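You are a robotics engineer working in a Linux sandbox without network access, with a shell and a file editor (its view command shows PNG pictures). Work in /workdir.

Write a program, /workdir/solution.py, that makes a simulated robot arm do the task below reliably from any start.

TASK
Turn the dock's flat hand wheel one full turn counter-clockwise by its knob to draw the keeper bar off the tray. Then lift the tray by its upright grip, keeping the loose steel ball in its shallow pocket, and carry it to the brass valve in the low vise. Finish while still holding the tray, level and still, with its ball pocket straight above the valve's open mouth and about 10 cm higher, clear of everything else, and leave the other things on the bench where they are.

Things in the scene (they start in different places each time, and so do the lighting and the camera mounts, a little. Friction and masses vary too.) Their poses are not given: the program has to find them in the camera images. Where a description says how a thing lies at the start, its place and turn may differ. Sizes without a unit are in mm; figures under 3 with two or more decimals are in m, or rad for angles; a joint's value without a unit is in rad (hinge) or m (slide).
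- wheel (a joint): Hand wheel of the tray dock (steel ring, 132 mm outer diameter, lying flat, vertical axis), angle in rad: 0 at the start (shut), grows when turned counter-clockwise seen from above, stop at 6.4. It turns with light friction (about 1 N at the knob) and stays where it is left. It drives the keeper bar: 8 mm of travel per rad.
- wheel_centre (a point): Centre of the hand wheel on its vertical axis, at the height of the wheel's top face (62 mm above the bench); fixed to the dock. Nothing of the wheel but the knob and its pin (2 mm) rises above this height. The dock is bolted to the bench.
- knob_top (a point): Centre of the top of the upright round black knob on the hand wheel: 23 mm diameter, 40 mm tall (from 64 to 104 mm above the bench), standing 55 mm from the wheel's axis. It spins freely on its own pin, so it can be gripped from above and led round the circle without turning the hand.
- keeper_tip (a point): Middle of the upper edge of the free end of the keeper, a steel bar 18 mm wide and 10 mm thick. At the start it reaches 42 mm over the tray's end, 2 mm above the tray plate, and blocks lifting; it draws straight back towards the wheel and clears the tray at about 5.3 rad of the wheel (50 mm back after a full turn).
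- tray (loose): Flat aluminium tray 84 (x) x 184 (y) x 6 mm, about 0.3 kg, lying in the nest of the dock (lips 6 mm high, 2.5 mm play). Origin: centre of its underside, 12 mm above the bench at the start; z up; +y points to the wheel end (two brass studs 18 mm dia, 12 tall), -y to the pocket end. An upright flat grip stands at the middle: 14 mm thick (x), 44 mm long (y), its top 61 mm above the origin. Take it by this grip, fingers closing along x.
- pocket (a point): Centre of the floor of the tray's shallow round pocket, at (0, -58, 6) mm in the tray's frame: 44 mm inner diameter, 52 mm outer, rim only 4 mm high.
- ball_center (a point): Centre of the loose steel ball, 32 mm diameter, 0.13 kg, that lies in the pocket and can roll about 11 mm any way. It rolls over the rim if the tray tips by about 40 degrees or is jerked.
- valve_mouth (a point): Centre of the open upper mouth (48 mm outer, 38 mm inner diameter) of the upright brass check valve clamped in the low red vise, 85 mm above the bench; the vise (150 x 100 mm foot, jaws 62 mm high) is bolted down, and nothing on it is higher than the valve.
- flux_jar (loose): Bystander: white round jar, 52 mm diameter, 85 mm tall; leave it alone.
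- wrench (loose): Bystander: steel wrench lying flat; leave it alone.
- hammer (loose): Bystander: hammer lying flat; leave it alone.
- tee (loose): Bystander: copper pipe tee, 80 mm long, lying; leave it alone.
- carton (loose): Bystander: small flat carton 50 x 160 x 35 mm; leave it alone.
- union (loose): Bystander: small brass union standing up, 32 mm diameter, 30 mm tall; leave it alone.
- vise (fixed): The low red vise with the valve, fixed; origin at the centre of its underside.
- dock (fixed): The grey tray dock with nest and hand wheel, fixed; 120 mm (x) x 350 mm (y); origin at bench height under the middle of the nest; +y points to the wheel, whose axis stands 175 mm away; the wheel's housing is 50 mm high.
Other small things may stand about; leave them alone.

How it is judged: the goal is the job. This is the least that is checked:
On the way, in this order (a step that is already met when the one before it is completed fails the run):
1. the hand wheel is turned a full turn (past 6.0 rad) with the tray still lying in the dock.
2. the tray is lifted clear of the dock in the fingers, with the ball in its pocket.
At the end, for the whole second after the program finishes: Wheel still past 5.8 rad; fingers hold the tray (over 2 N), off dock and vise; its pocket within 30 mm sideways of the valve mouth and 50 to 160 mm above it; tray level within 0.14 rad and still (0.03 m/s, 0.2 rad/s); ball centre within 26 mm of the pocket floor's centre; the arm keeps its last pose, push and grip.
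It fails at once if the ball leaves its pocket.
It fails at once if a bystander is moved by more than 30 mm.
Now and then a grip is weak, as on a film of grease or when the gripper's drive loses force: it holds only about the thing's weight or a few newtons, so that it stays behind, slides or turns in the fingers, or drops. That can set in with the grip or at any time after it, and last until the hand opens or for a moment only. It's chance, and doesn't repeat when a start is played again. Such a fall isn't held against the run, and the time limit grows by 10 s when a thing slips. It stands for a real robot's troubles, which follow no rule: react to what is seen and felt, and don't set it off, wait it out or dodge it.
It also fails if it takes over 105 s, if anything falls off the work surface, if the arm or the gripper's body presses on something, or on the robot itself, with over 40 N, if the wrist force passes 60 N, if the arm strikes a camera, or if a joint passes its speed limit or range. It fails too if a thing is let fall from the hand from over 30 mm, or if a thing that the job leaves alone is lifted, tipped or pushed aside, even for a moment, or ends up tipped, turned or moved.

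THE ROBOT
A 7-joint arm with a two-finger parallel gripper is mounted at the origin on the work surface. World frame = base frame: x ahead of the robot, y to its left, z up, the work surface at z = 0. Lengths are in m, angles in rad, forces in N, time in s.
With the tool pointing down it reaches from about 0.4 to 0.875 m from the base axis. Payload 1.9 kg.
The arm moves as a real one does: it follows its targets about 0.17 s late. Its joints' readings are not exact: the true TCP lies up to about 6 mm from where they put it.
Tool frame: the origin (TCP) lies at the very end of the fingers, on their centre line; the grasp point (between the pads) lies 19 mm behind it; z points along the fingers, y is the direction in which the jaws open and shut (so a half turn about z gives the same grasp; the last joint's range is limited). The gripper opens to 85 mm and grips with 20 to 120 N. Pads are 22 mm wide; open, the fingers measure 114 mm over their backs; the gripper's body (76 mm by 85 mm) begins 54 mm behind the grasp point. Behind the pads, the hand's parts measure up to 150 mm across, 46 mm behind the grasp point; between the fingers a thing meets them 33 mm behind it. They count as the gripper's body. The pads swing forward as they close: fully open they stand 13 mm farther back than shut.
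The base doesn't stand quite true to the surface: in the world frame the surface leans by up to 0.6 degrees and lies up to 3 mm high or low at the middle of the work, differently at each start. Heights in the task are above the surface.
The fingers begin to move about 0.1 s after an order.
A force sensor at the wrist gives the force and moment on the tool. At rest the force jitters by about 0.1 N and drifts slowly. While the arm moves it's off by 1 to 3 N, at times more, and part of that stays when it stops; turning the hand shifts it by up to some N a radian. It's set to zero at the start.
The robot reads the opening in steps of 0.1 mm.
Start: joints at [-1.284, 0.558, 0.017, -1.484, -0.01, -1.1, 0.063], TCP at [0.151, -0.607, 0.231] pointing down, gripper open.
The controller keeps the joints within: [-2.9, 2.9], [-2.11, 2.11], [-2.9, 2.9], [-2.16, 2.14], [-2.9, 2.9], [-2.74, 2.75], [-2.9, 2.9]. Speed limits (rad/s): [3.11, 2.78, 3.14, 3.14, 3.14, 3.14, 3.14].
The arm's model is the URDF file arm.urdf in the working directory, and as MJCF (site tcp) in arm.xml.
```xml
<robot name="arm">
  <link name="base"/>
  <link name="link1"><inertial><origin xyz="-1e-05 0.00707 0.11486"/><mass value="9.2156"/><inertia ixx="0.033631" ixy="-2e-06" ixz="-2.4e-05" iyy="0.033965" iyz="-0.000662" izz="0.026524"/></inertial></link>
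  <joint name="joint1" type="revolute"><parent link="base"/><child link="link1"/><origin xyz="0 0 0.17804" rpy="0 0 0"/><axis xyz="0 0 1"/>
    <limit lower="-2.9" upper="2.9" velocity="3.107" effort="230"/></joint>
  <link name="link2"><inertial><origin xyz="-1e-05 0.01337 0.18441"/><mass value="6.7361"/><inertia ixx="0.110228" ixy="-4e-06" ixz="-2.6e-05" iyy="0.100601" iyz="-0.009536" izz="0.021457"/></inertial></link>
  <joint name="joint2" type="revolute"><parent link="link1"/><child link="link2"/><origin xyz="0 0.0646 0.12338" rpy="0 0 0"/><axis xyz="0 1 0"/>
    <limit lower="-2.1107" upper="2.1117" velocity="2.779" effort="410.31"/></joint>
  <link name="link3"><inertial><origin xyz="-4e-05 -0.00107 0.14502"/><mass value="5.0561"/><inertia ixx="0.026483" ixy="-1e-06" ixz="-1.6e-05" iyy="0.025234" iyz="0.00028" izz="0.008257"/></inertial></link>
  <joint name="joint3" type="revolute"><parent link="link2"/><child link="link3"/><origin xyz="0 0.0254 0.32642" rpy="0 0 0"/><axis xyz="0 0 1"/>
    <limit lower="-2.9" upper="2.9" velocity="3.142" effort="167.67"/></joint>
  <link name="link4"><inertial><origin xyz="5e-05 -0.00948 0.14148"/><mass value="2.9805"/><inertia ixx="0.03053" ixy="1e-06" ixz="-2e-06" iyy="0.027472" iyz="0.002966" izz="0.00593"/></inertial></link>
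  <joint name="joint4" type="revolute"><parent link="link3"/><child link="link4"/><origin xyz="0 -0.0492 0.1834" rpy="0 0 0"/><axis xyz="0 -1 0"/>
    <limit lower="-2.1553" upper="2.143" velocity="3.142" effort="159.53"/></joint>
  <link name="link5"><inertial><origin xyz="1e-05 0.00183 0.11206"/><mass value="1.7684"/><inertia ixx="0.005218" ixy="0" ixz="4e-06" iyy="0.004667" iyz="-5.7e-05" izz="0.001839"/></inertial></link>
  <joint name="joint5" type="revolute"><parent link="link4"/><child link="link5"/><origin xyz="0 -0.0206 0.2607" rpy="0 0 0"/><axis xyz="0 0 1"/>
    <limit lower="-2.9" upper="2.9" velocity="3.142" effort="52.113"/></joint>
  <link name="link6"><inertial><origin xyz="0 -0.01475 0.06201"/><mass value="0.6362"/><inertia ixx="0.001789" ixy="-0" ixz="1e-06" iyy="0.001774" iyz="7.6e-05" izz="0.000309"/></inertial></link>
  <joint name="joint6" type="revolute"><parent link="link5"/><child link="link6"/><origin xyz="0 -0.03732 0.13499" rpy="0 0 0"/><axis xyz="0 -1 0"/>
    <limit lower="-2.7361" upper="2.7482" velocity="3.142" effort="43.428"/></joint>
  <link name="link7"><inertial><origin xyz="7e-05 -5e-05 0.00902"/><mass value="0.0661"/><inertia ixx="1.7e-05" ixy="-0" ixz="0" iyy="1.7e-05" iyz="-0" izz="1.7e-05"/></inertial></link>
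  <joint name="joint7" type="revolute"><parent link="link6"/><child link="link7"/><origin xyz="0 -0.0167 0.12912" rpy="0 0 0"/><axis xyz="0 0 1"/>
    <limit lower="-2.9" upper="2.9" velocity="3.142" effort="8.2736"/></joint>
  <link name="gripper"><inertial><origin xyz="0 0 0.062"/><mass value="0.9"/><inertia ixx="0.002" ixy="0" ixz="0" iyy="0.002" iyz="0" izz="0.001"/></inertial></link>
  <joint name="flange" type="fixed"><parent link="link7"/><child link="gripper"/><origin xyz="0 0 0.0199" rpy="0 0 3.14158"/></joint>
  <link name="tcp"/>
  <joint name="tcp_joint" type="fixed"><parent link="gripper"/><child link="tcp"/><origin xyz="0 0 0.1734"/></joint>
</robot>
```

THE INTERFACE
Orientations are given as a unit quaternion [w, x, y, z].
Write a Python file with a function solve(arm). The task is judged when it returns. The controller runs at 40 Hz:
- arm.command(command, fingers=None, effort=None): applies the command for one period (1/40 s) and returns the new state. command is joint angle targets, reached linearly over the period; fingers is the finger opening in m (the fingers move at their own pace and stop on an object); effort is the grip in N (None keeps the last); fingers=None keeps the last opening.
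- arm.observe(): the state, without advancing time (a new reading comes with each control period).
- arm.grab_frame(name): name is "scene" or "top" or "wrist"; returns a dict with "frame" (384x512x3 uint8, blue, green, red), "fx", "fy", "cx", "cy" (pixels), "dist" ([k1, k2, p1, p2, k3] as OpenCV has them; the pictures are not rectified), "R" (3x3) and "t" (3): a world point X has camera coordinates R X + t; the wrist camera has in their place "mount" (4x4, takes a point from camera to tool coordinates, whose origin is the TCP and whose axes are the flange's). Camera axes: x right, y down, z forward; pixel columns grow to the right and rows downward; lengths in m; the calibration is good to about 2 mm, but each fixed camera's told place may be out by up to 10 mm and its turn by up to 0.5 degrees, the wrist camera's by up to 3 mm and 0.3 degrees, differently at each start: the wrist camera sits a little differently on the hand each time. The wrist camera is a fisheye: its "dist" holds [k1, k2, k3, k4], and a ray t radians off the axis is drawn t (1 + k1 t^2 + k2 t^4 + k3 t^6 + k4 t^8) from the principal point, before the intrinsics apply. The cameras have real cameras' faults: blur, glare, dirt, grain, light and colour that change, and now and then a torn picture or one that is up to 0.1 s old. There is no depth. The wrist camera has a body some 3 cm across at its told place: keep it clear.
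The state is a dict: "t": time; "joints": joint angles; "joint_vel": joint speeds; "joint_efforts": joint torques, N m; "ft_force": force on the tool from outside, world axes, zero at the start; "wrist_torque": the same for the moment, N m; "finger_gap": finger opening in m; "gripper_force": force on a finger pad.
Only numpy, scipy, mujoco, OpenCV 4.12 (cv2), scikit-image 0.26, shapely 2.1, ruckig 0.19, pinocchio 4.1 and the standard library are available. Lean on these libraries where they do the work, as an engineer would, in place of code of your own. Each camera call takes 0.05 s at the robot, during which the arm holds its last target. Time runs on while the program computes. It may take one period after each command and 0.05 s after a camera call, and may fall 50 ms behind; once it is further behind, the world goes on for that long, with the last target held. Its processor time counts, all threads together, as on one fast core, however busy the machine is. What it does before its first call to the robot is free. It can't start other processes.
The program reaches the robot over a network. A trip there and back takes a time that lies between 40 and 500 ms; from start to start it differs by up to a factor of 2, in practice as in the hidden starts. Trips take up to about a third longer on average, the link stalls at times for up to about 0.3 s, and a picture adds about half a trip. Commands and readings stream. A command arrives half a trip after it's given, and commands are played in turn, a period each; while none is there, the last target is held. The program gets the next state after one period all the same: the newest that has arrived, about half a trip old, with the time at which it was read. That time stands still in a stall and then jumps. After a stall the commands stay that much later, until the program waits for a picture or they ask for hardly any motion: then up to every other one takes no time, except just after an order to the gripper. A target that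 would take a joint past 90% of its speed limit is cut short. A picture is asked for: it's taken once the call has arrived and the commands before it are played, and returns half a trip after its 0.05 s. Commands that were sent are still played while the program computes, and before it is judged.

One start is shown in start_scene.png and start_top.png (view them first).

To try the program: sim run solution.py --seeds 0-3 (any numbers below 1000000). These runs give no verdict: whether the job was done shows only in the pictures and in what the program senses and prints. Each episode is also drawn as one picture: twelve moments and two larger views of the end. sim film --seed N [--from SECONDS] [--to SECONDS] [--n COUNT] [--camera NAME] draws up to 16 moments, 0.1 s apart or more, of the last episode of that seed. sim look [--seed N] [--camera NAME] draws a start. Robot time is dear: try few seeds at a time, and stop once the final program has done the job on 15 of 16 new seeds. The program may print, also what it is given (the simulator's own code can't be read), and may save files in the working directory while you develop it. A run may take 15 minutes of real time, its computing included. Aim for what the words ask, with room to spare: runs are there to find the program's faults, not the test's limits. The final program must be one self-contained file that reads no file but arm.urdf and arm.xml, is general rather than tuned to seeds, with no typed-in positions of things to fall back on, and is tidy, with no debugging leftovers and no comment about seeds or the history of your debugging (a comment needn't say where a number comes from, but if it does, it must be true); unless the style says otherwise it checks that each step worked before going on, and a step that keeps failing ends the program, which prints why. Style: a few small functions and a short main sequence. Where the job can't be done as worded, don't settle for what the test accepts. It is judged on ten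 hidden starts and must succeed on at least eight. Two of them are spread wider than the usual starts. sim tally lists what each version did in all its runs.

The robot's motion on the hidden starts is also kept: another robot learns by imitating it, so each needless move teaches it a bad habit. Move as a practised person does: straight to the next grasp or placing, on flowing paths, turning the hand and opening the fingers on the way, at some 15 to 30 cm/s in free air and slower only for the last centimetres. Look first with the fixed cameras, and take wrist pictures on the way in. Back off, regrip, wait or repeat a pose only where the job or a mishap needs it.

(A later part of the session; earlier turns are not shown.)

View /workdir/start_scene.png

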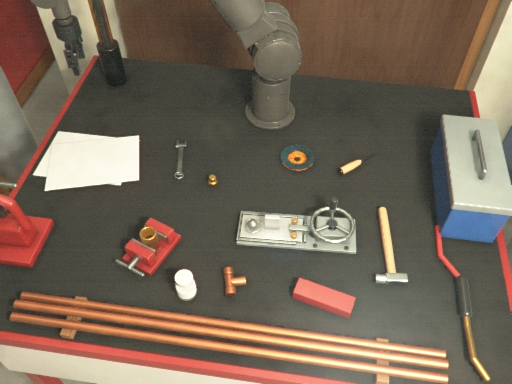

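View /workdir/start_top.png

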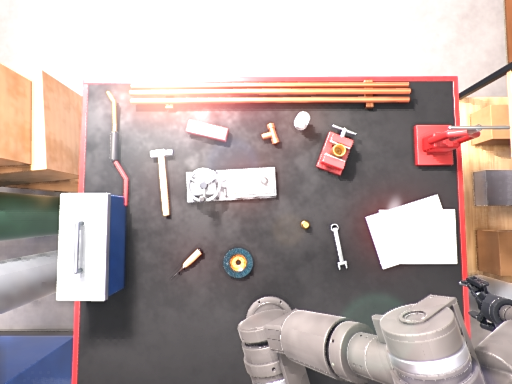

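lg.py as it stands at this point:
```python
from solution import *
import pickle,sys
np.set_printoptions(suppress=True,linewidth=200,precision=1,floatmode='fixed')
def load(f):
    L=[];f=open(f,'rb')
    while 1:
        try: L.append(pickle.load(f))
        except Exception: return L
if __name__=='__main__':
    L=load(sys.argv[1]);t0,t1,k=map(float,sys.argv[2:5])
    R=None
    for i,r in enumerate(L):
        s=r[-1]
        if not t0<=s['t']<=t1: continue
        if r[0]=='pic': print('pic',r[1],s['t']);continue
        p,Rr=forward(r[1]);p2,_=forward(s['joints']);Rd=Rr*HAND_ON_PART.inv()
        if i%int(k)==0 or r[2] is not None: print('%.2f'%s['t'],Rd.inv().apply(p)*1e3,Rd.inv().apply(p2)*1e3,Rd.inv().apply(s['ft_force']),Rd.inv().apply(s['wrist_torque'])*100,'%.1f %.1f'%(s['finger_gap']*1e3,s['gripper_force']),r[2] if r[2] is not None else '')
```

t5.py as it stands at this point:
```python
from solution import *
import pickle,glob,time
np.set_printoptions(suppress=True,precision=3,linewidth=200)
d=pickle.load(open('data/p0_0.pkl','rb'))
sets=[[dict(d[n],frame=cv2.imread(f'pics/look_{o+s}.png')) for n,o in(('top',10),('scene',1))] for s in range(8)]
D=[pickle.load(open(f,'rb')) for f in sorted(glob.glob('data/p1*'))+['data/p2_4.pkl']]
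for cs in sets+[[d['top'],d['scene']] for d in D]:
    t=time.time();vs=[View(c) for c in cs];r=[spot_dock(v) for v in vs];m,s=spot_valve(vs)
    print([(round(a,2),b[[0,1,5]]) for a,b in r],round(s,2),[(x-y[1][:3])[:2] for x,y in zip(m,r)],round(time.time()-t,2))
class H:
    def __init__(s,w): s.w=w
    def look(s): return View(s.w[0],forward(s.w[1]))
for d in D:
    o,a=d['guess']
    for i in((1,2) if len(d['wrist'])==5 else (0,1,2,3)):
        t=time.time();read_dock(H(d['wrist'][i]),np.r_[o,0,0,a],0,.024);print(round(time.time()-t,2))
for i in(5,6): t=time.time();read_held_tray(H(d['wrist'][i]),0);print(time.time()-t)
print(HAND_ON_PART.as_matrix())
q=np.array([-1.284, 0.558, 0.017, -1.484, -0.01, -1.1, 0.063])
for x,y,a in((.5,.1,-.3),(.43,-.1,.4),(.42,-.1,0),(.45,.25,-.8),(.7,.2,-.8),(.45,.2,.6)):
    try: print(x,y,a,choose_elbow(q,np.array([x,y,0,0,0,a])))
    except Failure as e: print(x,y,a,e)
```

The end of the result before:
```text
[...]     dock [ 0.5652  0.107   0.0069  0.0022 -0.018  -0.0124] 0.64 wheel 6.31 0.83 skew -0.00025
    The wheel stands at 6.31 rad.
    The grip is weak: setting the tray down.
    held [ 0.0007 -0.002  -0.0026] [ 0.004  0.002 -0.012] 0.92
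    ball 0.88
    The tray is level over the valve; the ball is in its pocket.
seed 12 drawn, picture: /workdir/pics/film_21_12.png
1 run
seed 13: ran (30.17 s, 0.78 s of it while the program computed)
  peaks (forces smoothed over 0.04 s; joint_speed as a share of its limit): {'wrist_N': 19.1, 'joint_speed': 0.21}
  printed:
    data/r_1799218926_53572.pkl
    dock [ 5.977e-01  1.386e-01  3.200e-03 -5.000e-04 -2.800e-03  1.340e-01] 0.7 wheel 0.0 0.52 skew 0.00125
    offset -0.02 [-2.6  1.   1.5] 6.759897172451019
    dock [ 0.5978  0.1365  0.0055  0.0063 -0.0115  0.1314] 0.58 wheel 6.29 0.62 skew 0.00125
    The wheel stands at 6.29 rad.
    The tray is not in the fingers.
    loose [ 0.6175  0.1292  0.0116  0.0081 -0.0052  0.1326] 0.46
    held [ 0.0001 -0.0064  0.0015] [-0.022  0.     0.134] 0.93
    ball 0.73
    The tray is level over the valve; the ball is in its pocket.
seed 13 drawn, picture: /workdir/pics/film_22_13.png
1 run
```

```bash
cd /workdir; cat > t9.py <<'E'
from lg import *
np.set_printoptions(precision=3)
L=load('data/r_1799218772_56566.pkl')
for i in(0,2,4,6):
    vs=[View(r[2]) for r in L[i:i+2]];r=[spot_dock(v) for v in vs];m,s=spot_valve(vs)
    print([(round(a,2),b[[0,1,5]]) for a,b in r],round(s,2),m,[(x-y[1][:3])[:2] for x,y in zip(m,r)])
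cv2.imwrite('m.png',cv2.resize(np.hstack([v.image for v in vs]),None,fx=2,fy=2))
E
python t9.py; python lg.py data/r_1799218926_53572.pkl 15.5 20 4; sim film --seed 13 --from 16.2 --to 25 --n 16 --camera wrist
```

View /workdir/m.png

```text
[(np.float64(0.68), array([ 0.488,  0.018, -0.753])), (np.float64(0.86), array([ 0.490,  0.008, -0.753]))] 0.15 [array([0.871, 0.385, 0.085]), array([0.915, 0.369, 0.085])] [array([0.383, 0.367]), array([0.425, 0.361])]
[(np.float64(0.82), array([ 0.486,  0.016, -0.753])), (np.float64(0.86), array([ 0.490,  0.008, -0.753]))] 0.18 [array([0.876, 0.381, 0.085]), array([0.915, 0.369, 0.085])] [array([0.390, 0.365]), array([0.425, 0.361])]
[(np.float64(0.81), array([ 0.488,  0.018, -0.753])), (np.float64(0.86), array([ 0.490,  0.008, -0.753]))] 0.18 [array([0.873, 0.382, 0.085]), array([0.915, 0.369, 0.085])] [array([0.385, 0.364]), array([0.425, 0.361])]
[(np.float64(0.55), array([ 0.488,  0.018, -0.753])), (np.float64(0.86), array([ 0.490,  0.008, -0.753]))] 0.13 [array([0.871, 0.384, 0.085]), array([0.915, 0.369, 0.085])] [array([0.383, 0.366]), array([0.425, 0.361])]
15.52 [610.2  46.9  54.1] [595.7  91.7 106.4] [0.1 0.5 0.6] [-0.9  0.2 -0.6] 54.9 0.0 
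15.62 [610.5  45.8  46.4] [601.7  74.5  95.1] [ 0.4 -0.6  0.2] [-2.0 -1.4 -0.9] 54.9 0.0 
15.72 [610.6  45.6  42.5] [605.4  61.6  81.3] [1.0 0.0 0.2] [-2.4 -1.8 -1.2] 54.9 0.0 
15.81 [610.6  45.6  41.3] [607.5  54.2  69.5] [ 0.5 -0.3  0.0] [-2.7 -1.1 -1.0] 54.9 0.0 
15.93 [610.6  45.6  41.1] [609.8  49.0  56.2] [ 0.3  0.2 -0.6] [-1.0 -0.7 -0.4] 54.9 0.0 
15.99 [610.6  45.6  41.1] [610.9  47.9  50.7] [ 0.4  0.3 -0.3] [-1.1 -1.5 -0.5] 54.9 0.0 
16.02 [610.6  45.6  41.1] [611.3  47.7  49.2] [0.5 0.4 0.0] [ 0.0 -1.7 -0.3] 54.9 0.0 0.0
16.12 [610.6  45.6  41.1] [612.5  47.4  44.8] [ 0.5  0.2 -0.0] [ 0.7 -0.1 -1.2] 54.9 0.0 
16.21 [610.6  45.6  41.1] [613.1  47.4  43.5] [ 0.3  0.2 -0.1] [ 0.6 -0.0 -1.5] 54.9 0.0 
16.32 [610.6  45.6  41.1] [613.7  46.9  43.2] [ 0.2  0.1 -0.1] [-0.8  0.1 -1.2] 54.9 0.0 
16.43 [610.6  45.6  41.1] [613.4  46.6  42.9] [0.4 0.4 0.0] [ 0.4 -1.8 -1.0] 46.6 0.0 
16.52 [610.6  45.6  41.1] [611.9  46.1  42.1] [ 0.2  0.5 -0.2] [ 0.7  0.5 -1.0] 31.8 0.0 
16.61 [610.6  45.6  41.1] [611.4  45.9  41.7] [ 0.4  0.3 -0.2] [ 0.9 -0.1 -1.0] 19.2 0.0 
16.72 [610.6  45.6  41.1] [611.4  45.9  41.7] [-0.1  1.6 10.2] [21.1 11.5 -7.4] 13.2 62.0 
16.82 [610.6  45.6  41.4] [611.4  45.9  41.7] [-0.6  1.7 12.4] [23.4 21.9 -6.6] 13.2 62.2 
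16.93 [610.6  45.6  43.1] [611.4  45.9  41.7] [-0.5  1.7 12.5] [22.7 22.3 -7.1] 13.2 62.2 
17.02 [610.6  45.6  47.9] [611.4  45.9  41.7] [-0.5  1.5 12.5] [23.0 22.0 -7.5] 13.2 62.2 
17.08 [610.6  45.6  56.5] [611.4  45.9  41.7] [-0.5  1.6 12.4] [22.6 21.8 -7.4] 13.2 62.2 
17.23 [610.6  45.5  69.2] [611.4  45.9  41.7] [-0.6  1.7 12.5] [23.2 22.0 -7.0] 13.2 62.2 
17.32 [610.5  45.3  85.6] [611.4  45.9  41.7] [-0.5  1.7 12.3] [22.1 22.1 -6.7] 13.2 62.2 
17.42 [610.4  44.6 104.5] [609.6  45.6  42.8] [ 0.5  0.3 -5.5] [ 1.5 -1.2 -0.5] 13.2 59.5 
17.52 [610.0  43.0 124.4] [607.2  45.2  50.5] [ 0.0  0.2 -6.1] [ 1.2 -1.8 -0.9] 13.2 59.5 
17.60 [609.5  40.6 139.2] [604.6  44.7  59.9] [-0.4  0.3 -6.4] [0.2 9.1 0.0] 13.2 59.5 0.0141
17.62 [609.3  39.5 144.0] [604.4  44.6  63.6] [-0.3 -0.2 -5.8] [-2.2  8.0 -2.2] 13.2 59.5 
17.65 [608.2  34.7 158.2] [604.7  44.6  67.8] [-0.6  0.5 -5.6] [ 0.9  6.4 -1.0] 13.2 59.6 0.0
17.65 [607.8  32.5 162.7] [604.7  44.6  67.8] [-0.6  0.5 -5.6] [ 0.9  6.4 -1.0] 13.2 59.6 
17.81 [605.2  20.5 178.4] [607.8  43.7  97.6] [-0.0  0.3 -5.4] [ 2.9 -3.4 -0.9] 13.2 59.6 
17.93 [601.7   4.3 189.3] [608.1  42.0 118.6] [-0.2  0.2 -5.0] [ 2.4 -2.2 -1.3] 13.2 59.6 
18.02 [597.7 -14.1 196.1] [607.7  39.5 134.2] [-0.1  0.6 -0.7] [ 2.0  2.4 -1.3] 14.1 0.3 
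18.06 [593.6 -33.2 200.4] [607.5  38.1 139.8] [0.5 0.3 0.2] [ 3.7 -0.5 -1.0] 14.1 0.0 
18.23 [589.4 -52.5 203.1] [605.4  25.0 168.4] [-0.1  0.9 -0.3] [ 4.2 -0.9 -1.0] 0.0 0.0 
18.32 [585.3 -71.8 204.9] [603.5  12.4 181.5] [ 0.2  1.0 -0.1] [ 1.1 -0.5 -1.1] 0.0 0.0 
18.42 [581.4 -89.6 206.0] [601.0  -1.4 190.6] [1.0 1.2 0.1] [ 3.4 -0.5 -2.1] 0.0 0.0 
18.52 [ 578.2 -104.5  206.7] [598.7 -18.2 197.0] [ 0.6  0.4 -0.6] [ 1.9  0.1 -0.3] 0.0 0.0 
18.59 [ 575.8 -115.6  207.1] [597.6 -30.2 200.5] [-0.0  0.5 -0.3] [ 2.4 -0.1 -0.7] 0.0 0.0 
18.71 [ 574.3 -122.7  207.2] [595.6 -52.5 205.8] [ 0.8  0.5 -0.1] [ 0.9 -3.6 -0.6] 0.0 0.0 
18.82 [ 573.5 -126.2  207.3] [591.0 -73.2 208.1] [-0.0 -0.2  0.3] [ 0.6  0.7 -0.5] 0.0 0.0 
18.92 [ 573.3 -127.3  207.4] [586.7 -90.7 209.0] [ 0.3 -0.2 -0.3] [-2.0 -0.8 -0.1] 0.0 0.0 
19.01 [ 573.3 -127.3  207.4] [ 581.9 -103.9  208.5] [ 0.2 -0.6 -0.1] [-4.7  0.8 -1.6] 0.0 0.0 0.055
19.12 [ 573.3 -127.1  207.4] [ 577.6 -115.8  207.9] [0.4 0.2 0.2] [-2.5  1.2 -1.4] 0.0 0.0 
19.23 [ 573.7 -125.4  207.4] [ 575.4 -122.3  207.7] [ 0.5 -0.3  0.4] [-1.8  0.0 -1.3] 0.0 0.0 
19.29 [ 574.6 -120.8  207.4] [ 574.6 -124.8  207.6] [0.5 0.1 0.4] [-0.5  0.3 -1.6] 0.0 0.0 
19.43 [ 576.4 -112.3  207.4] [ 573.8 -126.7  207.5] [ 0.2  0.4 -0.0] [-0.2 -0.1 -1.0] 4.8 0.0 
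19.51 [578.9 -99.9 207.4] [ 573.6 -126.8  207.5] [ 0.3  0.6 -0.0] [ 0.5 -0.5 -1.5] 17.0 0.0 
19.62 [582.3 -83.8 207.4] [ 573.5 -126.8  207.4] [0.5 0.5 0.1] [ 0.7 -0.4 -0.3] 34.5 0.0 
19.73 [586.1 -65.3 207.4] [ 573.8 -125.3  207.4] [ 0.0 -0.5  0.1] [-3.8  0.6 -1.4] 49.4 0.0 
19.82 [590.2 -45.7 207.4] [ 575.3 -118.1  207.4] [-0.1 -0.3  0.2] [-2.4  0.3 -0.4] 54.9 0.0 
19.92 [594.2 -26.2 207.4] [ 577.4 -107.2  207.4] [-0.3 -0.0  0.2] [-1.8 -0.7 -1.2] 54.9 0.0 
picture: /workdir/pics/part_1_13.png
```

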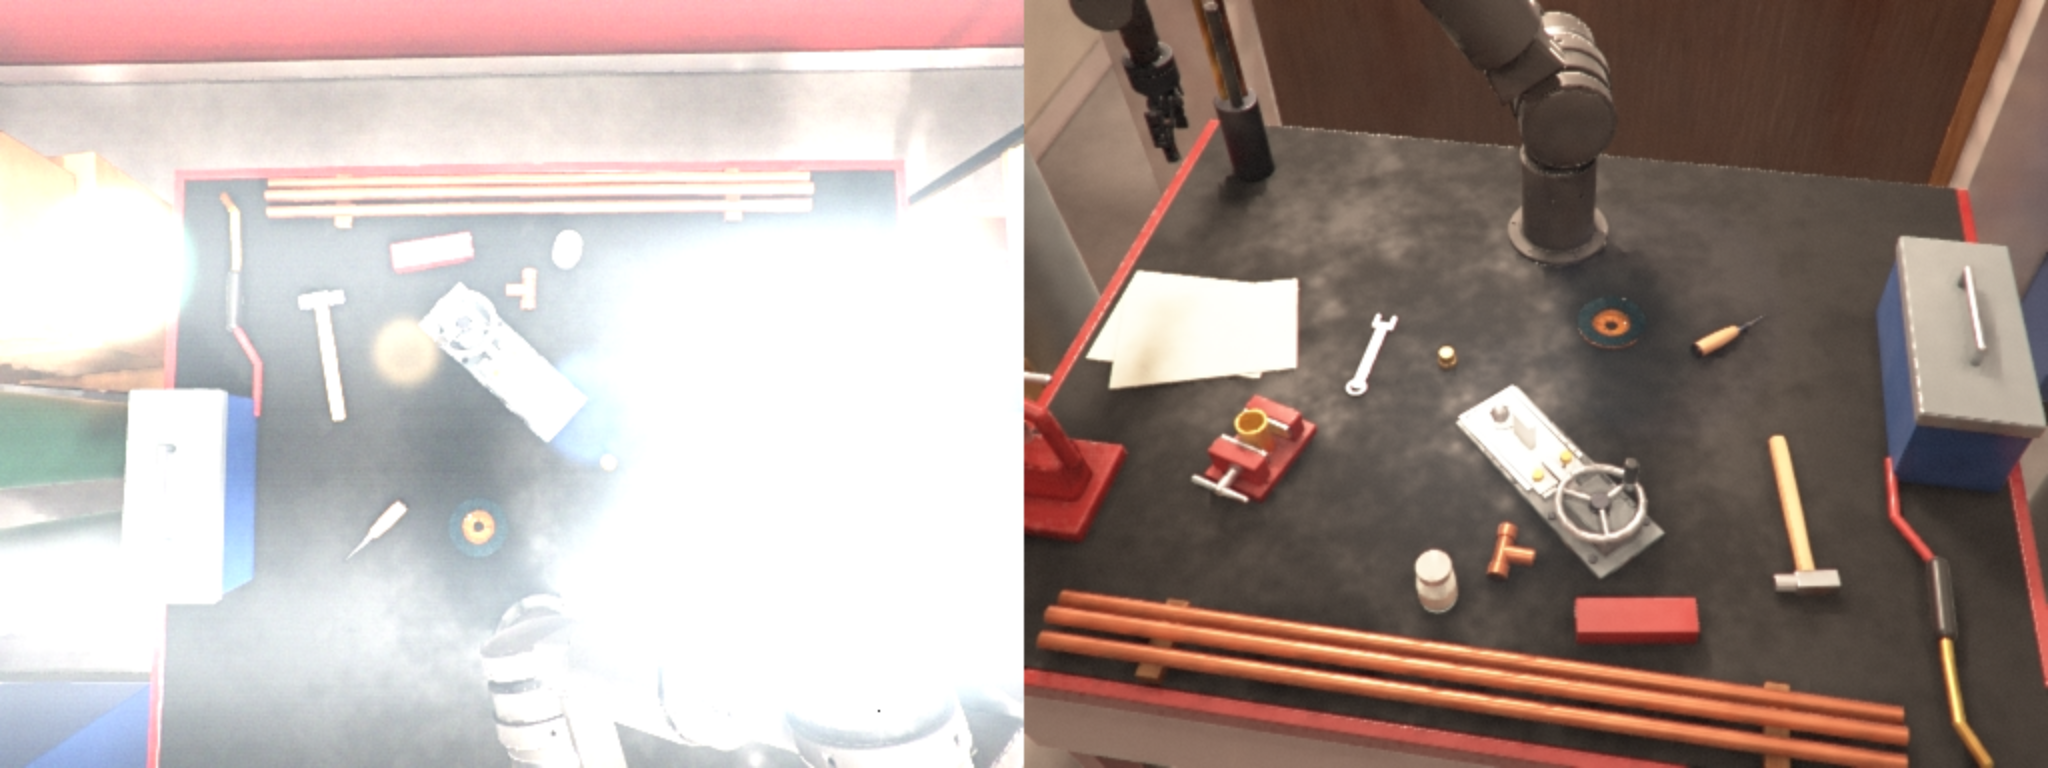

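```bash
cd /workdir; mkdir -p looks; time (for s in $(seq 100 159); do for c in top scene; do p=$(sim look --seed $s --camera $c | awk '{print $2}'); cp $p looks/${c}_$s.png; done; done); python -c "
import cv2,numpy as np
for c in('top','scene'):
  im=[cv2.resize(cv2.imread(f'looks/{c}_{i}.png')[60:340,60:460],(200,140),interpolation=cv2.INTER_AREA) for i in range(100,160)]
  cv2.imwrite(c+'.png',np.vstack([np.hstack(im[i:i+10]) for i in range(0,60,10)]))
cv2.imwrite('m.png',np.vstack([cv2.imread('top.png'),cv2.imread('scene.png')]))"
```

View /workdir/m.png

```text

real	8m42.394s
user	0m8.448s
sys	0m3.579s
```

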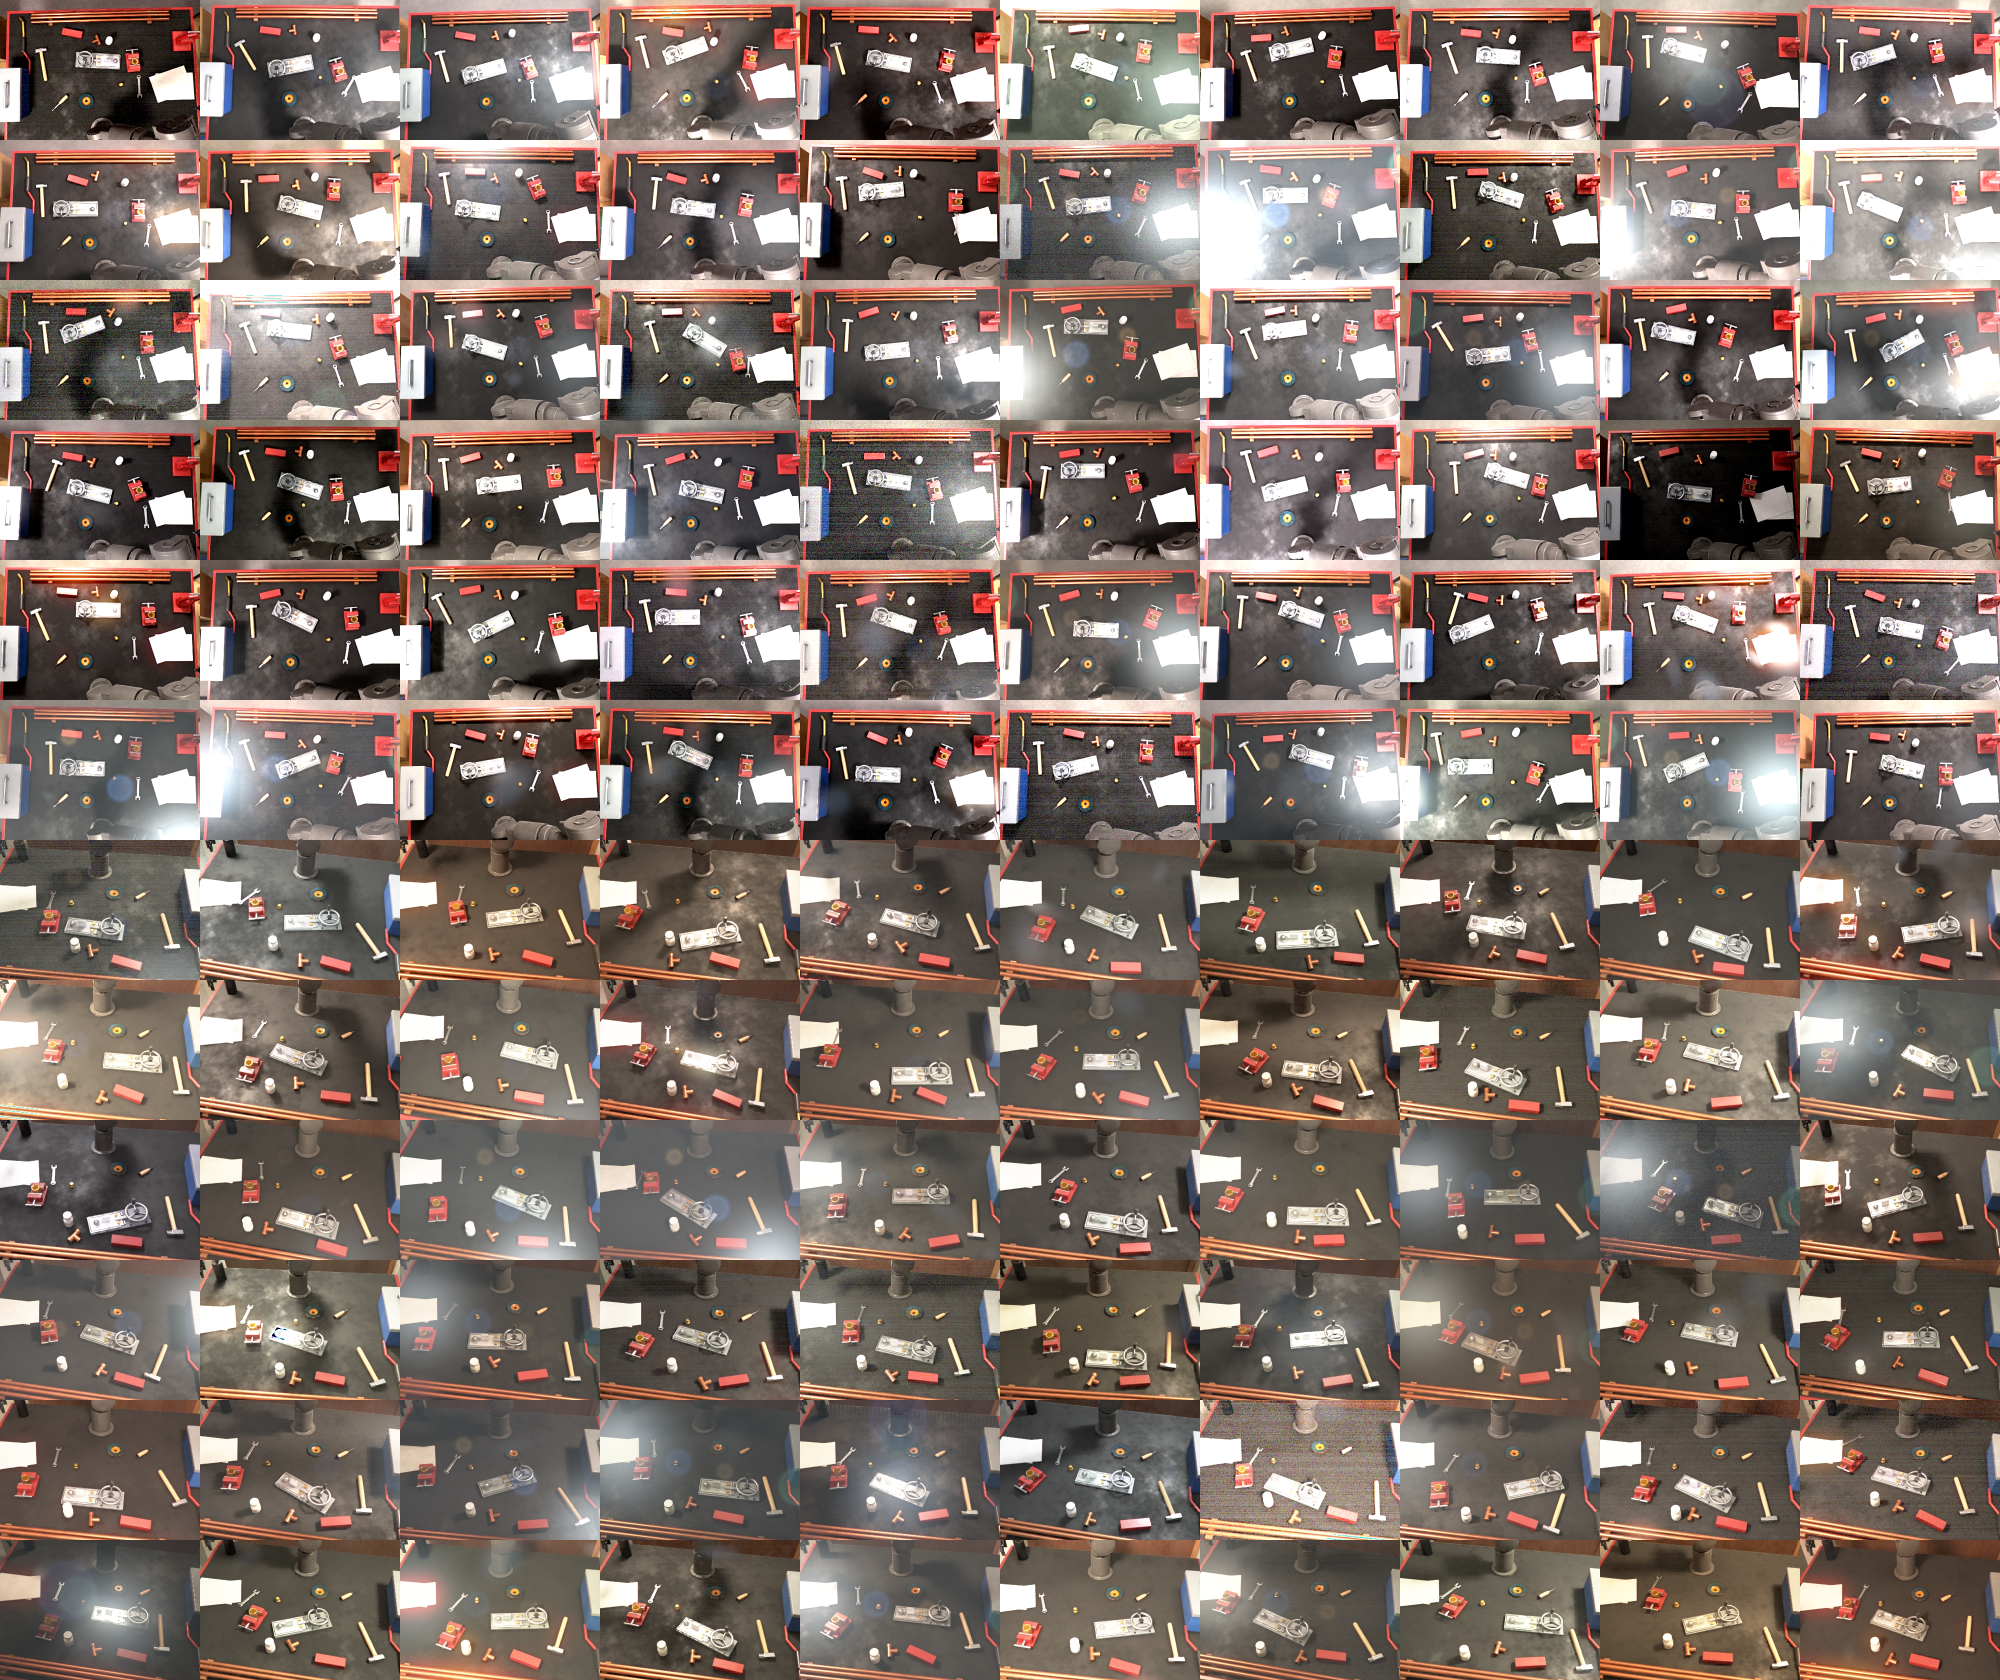

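```bash
cd /workdir; cat > t10.py <<'E'
from work import *
import pickle,time
from skimage.feature import peak_local_max
np.set_printoptions(suppress=True,precision=2,linewidth=200)
d=pickle.load(open('data/p0_0.pkl','rb'))
rim = band(0.019, 0.024, 0.001, 0.035) - (band(0.011, 0.017, 0.001, 0.035) + band(0.026, 0.032, 0.001, 0.035)) / 2
def cands(view):
    xs, ys = np.arange(0.25, 0.9, 0.005), np.arange(-0.65, 0.65, 0.005)
    im=cv2.GaussianBlur(view.plan(xs, ys, VALVE_HEIGHT),(0,0),.7)
    blue, green, red = cv2.split(im)
    brass=(green-blue); paint=(red-green-1.5*abs(green-blue))
    brass=(brass-np.median(brass)).clip(0)
    B=cv2.filter2D(brass,-1,band(0.0,0.024,.005,.06)-band(.035,.06,.005,.06)).clip(0)
    P=cv2.filter2D(paint.clip(0),-1,band(0.028, 0.06, 0.005, 0.065)).clip(0)
    S=np.sqrt(B*P);out=[]
    for i,j in peak_local_max(S,8,num_peaks=5):
        blue, green, _ = cv2.split(view.plan(xs[i] + span(0.055, 0.001), ys[j] + span(0.055, 0.001), VALVE_HEIGHT))
        M=cv2.matchTemplate(green - 0.7 * blue, rim, cv2.TM_CCOEFF_NORMED)
        o=span(0.02, 0.001)[list(peak(M))]
        out.append(np.r_[S[i,j]*M.max(),S[i,j],M.max(),xs[i]+o[0],ys[j]+o[1]])
    return sorted(out,key=lambda x:-x[0])
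for s in range(100,160):
    vs=[View(dict(d[n],frame=cv2.imread(f'looks/{n}_{s}.png'))) for n in('top','scene')]
    c=[cands(v) for v in vs];r=[spot_dock(v) for v in vs]
    print(s,c[0][0],c[0][1][:3],c[1][0],c[1][1][:3],'BAD' if np.linalg.norm(c[0][0][3:]-c[1][0][3:])>.08 else '','|',np.array([r[0][0],r[1][0]]),r[0][1][[0,1,5]],'BADD' if np.abs(r[0][1]-r[1][1]).max()>.13 else '')
E
python t10.py
```

```text
100 [33.36 76.99  0.43  0.52 -0.22] [ 2.68 16.01  0.17] [13.42 50.07  0.27  0.56 -0.23] [ 2.09 13.77  0.15]  | [0.94 0.73] [ 0.53 -0.02 -0.06] 
101 [18.84 61.15  0.31  0.45 -0.26] [ 3.12 15.09  0.21] [10.62 45.28  0.23  0.45 -0.22] [ 0.89 10.45  0.08]  | [0.96 0.68] [0.51 0.04 0.15] 
102 [ 3.73 31.19  0.12  0.47 -0.2 ] [ 2.63 12.51  0.21] [ 7.7  58.56  0.13  0.48 -0.21] [ 3.06 20.36  0.15]  | [0.85 0.72] [0.48 0.09 0.28] 
103 [17.55 87.29  0.2   0.54 -0.36] [ 5.46 27.55  0.2 ] [ 7.18 51.63  0.14  0.53 -0.36] [2.49 9.4  0.27]  | [0.88 0.77] [0.64 0.08 0.32] 
104 [14.79 75.36  0.2   0.52 -0.33] [ 3.42 18.57  0.18] [15.92 38.82  0.41  0.5  -0.33] [ 2.26 10.58  0.21]  | [0.94 0.85] [ 0.51  0.05 -0.22] 
105 [ 5.91 36.28  0.16  0.59 -0.31] [ 2.17 11.51  0.19] [12.69 52.77  0.24  0.61 -0.26] [1.26 9.13 0.14]  | [0.74 0.74] [ 0.46  0.01 -0.35] 
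106 [30.45 79.33  0.38  0.55 -0.24] [ 3.07 19.61  0.16] [16.69 51.77  0.32  0.54 -0.22] [ 2.16 11.01  0.2 ]  | [0.87 0.91] [0.65 0.03 0.23] 
107 [19.29 74.45  0.26  0.41 -0.26] [ 3.14 15.72  0.2 ] [21.6  48.33  0.45  0.4  -0.26] [ 1.63 13.36  0.12]  | [0.89 0.73] [ 0.57 -0.03 -0.08] 
108 [26.34 64.5   0.41  0.4  -0.33] [ 2.34 28.12  0.08] [11.28 53.57  0.21  0.43 -0.29] [1.79 8.39 0.21]  | [0.76 0.78] [ 0.6   0.1  -0.29] 
109 [17.95 70.82  0.25  0.59 -0.26] [ 3.08 18.66  0.17] [ 5.6  26.78  0.21  0.59 -0.24] [ 4.52 19.37  0.23]  | [0.95 0.83] [0.59 0.18 0.3 ] 
110 [ 5.34 41.94  0.13  0.45 -0.27] [ 3.19 16.74  0.19] [ 7.76 32.97  0.24  0.47 -0.23] [ 2.66 19.11  0.14]  | [0.95 0.81] [ 0.47  0.15 -0.03] 
111 [16.83 68.89  0.24  0.61 -0.23] [ 2.13 13.24  0.16] [ 9.76 31.71  0.31  0.61 -0.22] [0.99 8.43 0.12]  | [0.92 0.79] [ 0.46 -0.04 -0.26] 
112 [23.97 67.38  0.36  0.62 -0.26] [ 2.73 12.36  0.22] [14.39 58.16  0.25  0.59 -0.23] [ 2.19 15.93  0.14]  | [0.86 0.83] [ 0.45  0.14 -0.15] 
113 [10.66 63.52  0.17  0.48 -0.32] [ 3.43 18.98  0.18] [13.72 50.89  0.27  0.51 -0.28] [ 4.13 17.1   0.24]  | [0.85 0.65] [ 0.47  0.02 -0.11] 
114 [30.36 73.97  0.41  0.51 -0.4 ] [ 2.24 11.03  0.2 ] [ 9.55 43.21  0.22  0.53 -0.37] [ 3.21 11.35  0.28]  | [0.86 0.83] [0.63 0.11 0.12] 
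115 [18.99 39.64  0.48  0.59 -0.29] [ 2.95 13.7   0.22] [13.3  52.38  0.25  0.6  -0.27] [ 1.49 13.16  0.11]  | [0.9  0.68] [0.51 0.06 0.1 ] 
116 [ 8.09 26.69  0.3   0.56 -0.21] [1.1  7.56 0.15] [18.26 45.44  0.4   0.55 -0.2 ] [ 2.15 15.05  0.14]  | [0.71 0.85] [0.58 0.08 0.01] 
117 [13.65 57.21  0.24  0.51 -0.4 ] [ 2.29 15.73  0.15] [11.9  55.34  0.21  0.54 -0.37] [ 2.08 15.04  0.14]  | [0.92 0.82] [ 0.56 -0.04 -0.33] 
118 [27.02 61.01  0.44  0.51 -0.3 ] [ 2.82 13.11  0.22] [14.69 50.81  0.29  0.47 -0.26] [ 2.15 13.33  0.16]  | [0.83 0.84] [ 0.46  0.02 -0.1 ] 
119 [ 3.67 46.65  0.08  0.59 -0.43] [1.   6.24 0.16] [ 7.06 14.3   0.49  0.56 -0.37] [ 2.27 13.76  0.16]  | [0.66 0.88] [ 0.46  0.13 -0.41] 
120 [14.98 62.33  0.24  0.5  -0.33] [ 3.5  18.58  0.19] [15.19 43.99  0.35  0.51 -0.32] [ 2.38 11.26  0.21]  | [0.97 0.91] [0.65 0.1  0.31] 
121 [19.93 58.09  0.34  0.47 -0.26] [ 2.65 13.9   0.19] [13.01 43.74  0.3   0.48 -0.25] [ 3.51 11.23  0.31]  | [0.64 0.74] [ 0.61  0.04 -0.12] 
122 [28.33 66.93  0.42  0.63 -0.31] [ 1.98 10.54  0.19] [14.79 47.67  0.31  0.62 -0.29] [ 2.87 10.6   0.27]  | [0.81 0.76] [ 0.47  0.09 -0.31] 
123 [24.56 62.76  0.39  0.37 -0.25] [ 4.   26.05  0.15] [ 6.77 33.18  0.2   0.41 -0.26] [2.18 8.66 0.25]  | [0.85 0.67] [ 0.5  -0.07 -0.57] 
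124 [ 8.22 38.75  0.21  0.58 -0.36] [ 2.08 17.38  0.12] [15.08 26.78  0.56  0.59 -0.3 ] [ 1.51 10.3   0.15]  | [0.9  0.81] [0.46 0.06 0.08] 
125 [24.86 46.84  0.53  0.46 -0.2 ] [1.48 7.47 0.2 ] [16.3  55.39  0.29  0.47 -0.16] [ 2.01 13.79  0.15]  | [0.97 0.83] [ 0.64  0.07 -0.05] 
126 [11.15 54.26  0.21  0.58 -0.36] [ 1.67 10.87  0.15] [16.96 44.22  0.38  0.55 -0.35] [ 1.47 12.8   0.11]  | [0.66 0.87] [0.63 0.08 0.1 ] 
127 [18.48 42.27  0.44  0.52 -0.2 ] [ 3.65 14.7   0.25] [ 7.41 22.37  0.33  0.58 -0.2 ] [ 1.84 14.21  0.13]  | [0.95 0.71] [0.43 0.06 0.08] 
128 [19.7  89.69  0.22  0.56 -0.18] [ 3.48 19.62  0.18] [ 8.65 16.75  0.52  0.53 -0.16] [1.55 5.43 0.29]  | [0.9  0.77] [ 0.58  0.17 -0.2 ] 
129 [18.96 44.68  0.42  0.49 -0.39] [ 2.31 12.31  0.19] [ 7.44 18.53  0.4   0.51 -0.35] [1.42 7.2  0.2 ]  | [0.9  0.75] [ 0.53 -0.05  0.45] 
130 [25.57 79.3   0.32  0.45 -0.26] [ 3.67 32.99  0.11] [10.82 38.72  0.28  0.48 -0.26] [2.2  7.79 0.28]  | [0.89 0.85] [ 0.44  0.05 -0.24] 
131 [31.23 75.16  0.42  0.45 -0.25] [1.4  9.32 0.15] [1.03 9.65 0.11 0.79 0.28] [ 1.02 15.95  0.06] BAD | [0.94 0.72] [ 0.47 -0.03 -0.35] 
132 [23.89 70.47  0.34  0.55 -0.39] [ 2.42 14.13  0.17] [ 6.31 16.19  0.39  0.55 -0.39] [2.33 9.73 0.24]  | [0.8  0.84] [ 0.52 -0.03  0.1 ] 
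133 [28.62 81.77  0.35  0.54 -0.33] [ 2.66 18.34  0.15] [15.45 47.88  0.32  0.58 -0.28] [ 2.28 12.28  0.19]  | [0.93 0.86] [ 0.43 -0.05 -0.26] 
134 [ 6.47 25.15  0.26  0.45 -0.23] [ 4.38 21.43  0.2 ] [16.13 45.57  0.35  0.48 -0.25] [ 2.8  18.71  0.15]  | [0.89 0.69] [ 0.53  0.05 -0.15] 
135 [30.74 86.54  0.36  0.52 -0.23] [ 3.19 15.88  0.2 ] [13.54 45.57  0.3   0.55 -0.23] [1.9  6.78 0.28]  | [0.96 0.86] [0.62 0.1  0.01] 
136 [ 8.55 81.17  0.11  0.51 -0.31] [ 2.21 17.01  0.13] [ 6.18 38.19  0.16  0.52 -0.28] [ 1.64 12.2   0.13]  | [0.77 0.74] [0.49 0.08 0.22] 
137 [28.49 74.85  0.38  0.48 -0.27] [ 1.89 10.75  0.18] [ 8.57 24.82  0.35  0.48 -0.23] [2.42 8.48 0.29]  | [0.76 0.72] [ 0.55 -0.09 -0.29] 
138 [18.06 31.9   0.57  0.47 -0.35] [2.29 9.78 0.23] [ 9.79 45.11  0.22  0.49 -0.35] [ 1.73 14.37  0.12]  | [0.91 0.71] [ 0.43  0.05 -0.14] 
139 [21.12 48.49  0.44  0.54 -0.33] [ 2.82 26.05  0.11] [12.71 46.94  0.27  0.54 -0.32] [ 1.97 13.66  0.14]  | [0.9  0.73] [0.51 0.04 0.08] 
140 [28.13 70.82  0.4   0.57 -0.35] [ 4.3  23.31  0.18] [14.43 53.8   0.27  0.59 -0.36] [ 3.28 15.45  0.21]  | [0.84 0.78] [ 0.63 -0.03 -0.01] 
141 [32.56 73.04  0.45  0.53 -0.37] [ 2.77 15.54  0.18] [16.9  42.18  0.4   0.54 -0.34] [ 2.09 13.46  0.16]  | [0.98 0.92] [ 0.54  0.01 -0.47] 
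142 [26.82 72.84  0.37  0.48 -0.41] [ 1.95 11.27  0.17] [ 6.53 22.53  0.29  0.53 -0.39] [1.91 6.9  0.28]  | [0.88 0.72] [0.51 0.04 0.41] 
143 [ 3.07 30.2   0.1   0.47 -0.31] [ 2.59 13.7   0.19] [ 6.64 13.58  0.49  0.46 -0.31] [ 1.33 12.72  0.1 ]  | [0.91 0.87] [ 0.56  0.14 -0.04] 
144 [17.8  72.04  0.25  0.5  -0.3 ] [ 6.47 28.43  0.23] [11.02 32.84  0.34  0.53 -0.31] [1.52 8.61 0.18]  | [0.94 0.71] [ 0.52  0.01 -0.32] 
145 [18.35 38.63  0.47  0.54 -0.38] [ 2.45 10.48  0.23] [15.17 48.6   0.31  0.55 -0.34] [1.45 5.51 0.26]  | [0.94 0.85] [ 0.46 -0.01 -0.08] 
146 [21.06 57.68  0.37  0.51 -0.3 ] [ 2.31 15.62  0.15] [ 6.64 50.54  0.13  0.52 -0.28] [ 3.55 17.39  0.2 ]  | [0.88 0.75] [ 0.57 -0.05 -0.31] 
147 [ 2.64 37.24  0.07  0.6  -0.28] [ 2.15 13.08  0.16] [16.26 45.32  0.36  0.65 -0.27] [1.82 9.74 0.19]  | [0.86 0.83] [0.5  0.19 0.36] 
148 [ 5.34 39.37  0.14  0.58 -0.27] [ 4.14 22.21  0.19] [14.51 58.5   0.25  0.61 -0.25] [ 2.03 13.93  0.15]  | [0.75 0.74] [ 0.52  0.   -0.38] 
149 [ 9.39 43.2   0.22  0.38 -0.3 ] [ 2.17 14.27  0.15] [11.86 45.28  0.26  0.39 -0.26] [ 2.26 10.73  0.21]  | [0.84 0.68] [ 0.47 -0.05 -0.18] 
150 [10.41 39.08  0.27  0.62 -0.24] [ 1.82 10.53  0.17] [ 4.41 14.98  0.29  0.59 -0.23] [1.86 6.28 0.3 ]  | [0.94 0.8 ] [ 0.48  0.1  -0.04] 
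151 [22.22 60.27  0.37  0.5  -0.24] [ 2.79 14.29  0.2 ] [15.42 51.95  0.3   0.53 -0.22] [1.58 9.91 0.16]  | [0.84 0.88] [ 0.54 -0.02  0.37] 
152 [12.97 61.73  0.21  0.64 -0.21] [ 2.36 12.53  0.19] [10.37 45.76  0.23  0.65 -0.2 ] [ 2.73 17.77  0.15]  | [0.88 0.79] [0.49 0.09 0.15] 
153 [13.05 59.77  0.22  0.48 -0.32] [ 3.52 13.93  0.25] [12.8  41.76  0.31  0.51 -0.32] [ 1.59 15.2   0.1 ]  | [0.93 0.76] [ 0.55  0.04 -0.45] 
154 [28.63 80.75  0.35  0.56 -0.3 ] [ 2.74 13.33  0.21] [ 8.9  19.37  0.46  0.59 -0.3 ] [1.48 6.21 0.24]  | [0.95 0.8 ] [ 0.43  0.13 -0.04] 
155 [15.92 72.31  0.22  0.59 -0.33] [ 3.63 20.35  0.18] [13.35 60.43  0.22  0.66 -0.33] [ 1.82 12.19  0.15]  | [0.9 0.8] [0.5  0.16 0.22] 
156 [ 1.9  11.21  0.17  0.84  0.29] [1.78 8.1  0.22] [ 7.04 16.03  0.44  0.42 -0.41] [ 1.6  11.74  0.14] BAD | [0.91 0.84] [ 0.54 -0.13 -0.29] 
157 [14.87 70.11  0.21  0.42 -0.23] [ 2.74 16.62  0.17] [13.81 49.41  0.28  0.44 -0.24] [ 1.86 13.49  0.14]  | [0.84 0.89] [0.5  0.2  0.01] 
158 [12.6  27.36  0.46  0.37 -0.23] [ 1.73 12.3   0.14] [13.98 44.67  0.31  0.38 -0.24] [ 3.18 12.42  0.26]  | [0.87 0.86] [0.51 0.08 0.38] 
159 [24.24 53.54  0.45  0.41 -0.32] [ 3.38 16.6   0.2 ] [11.83 40.57  0.29  0.46 -0.26] [ 3.47 15.55  0.22]  | [0.87 0.64] [ 0.46 -0.05 -0.28]
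```

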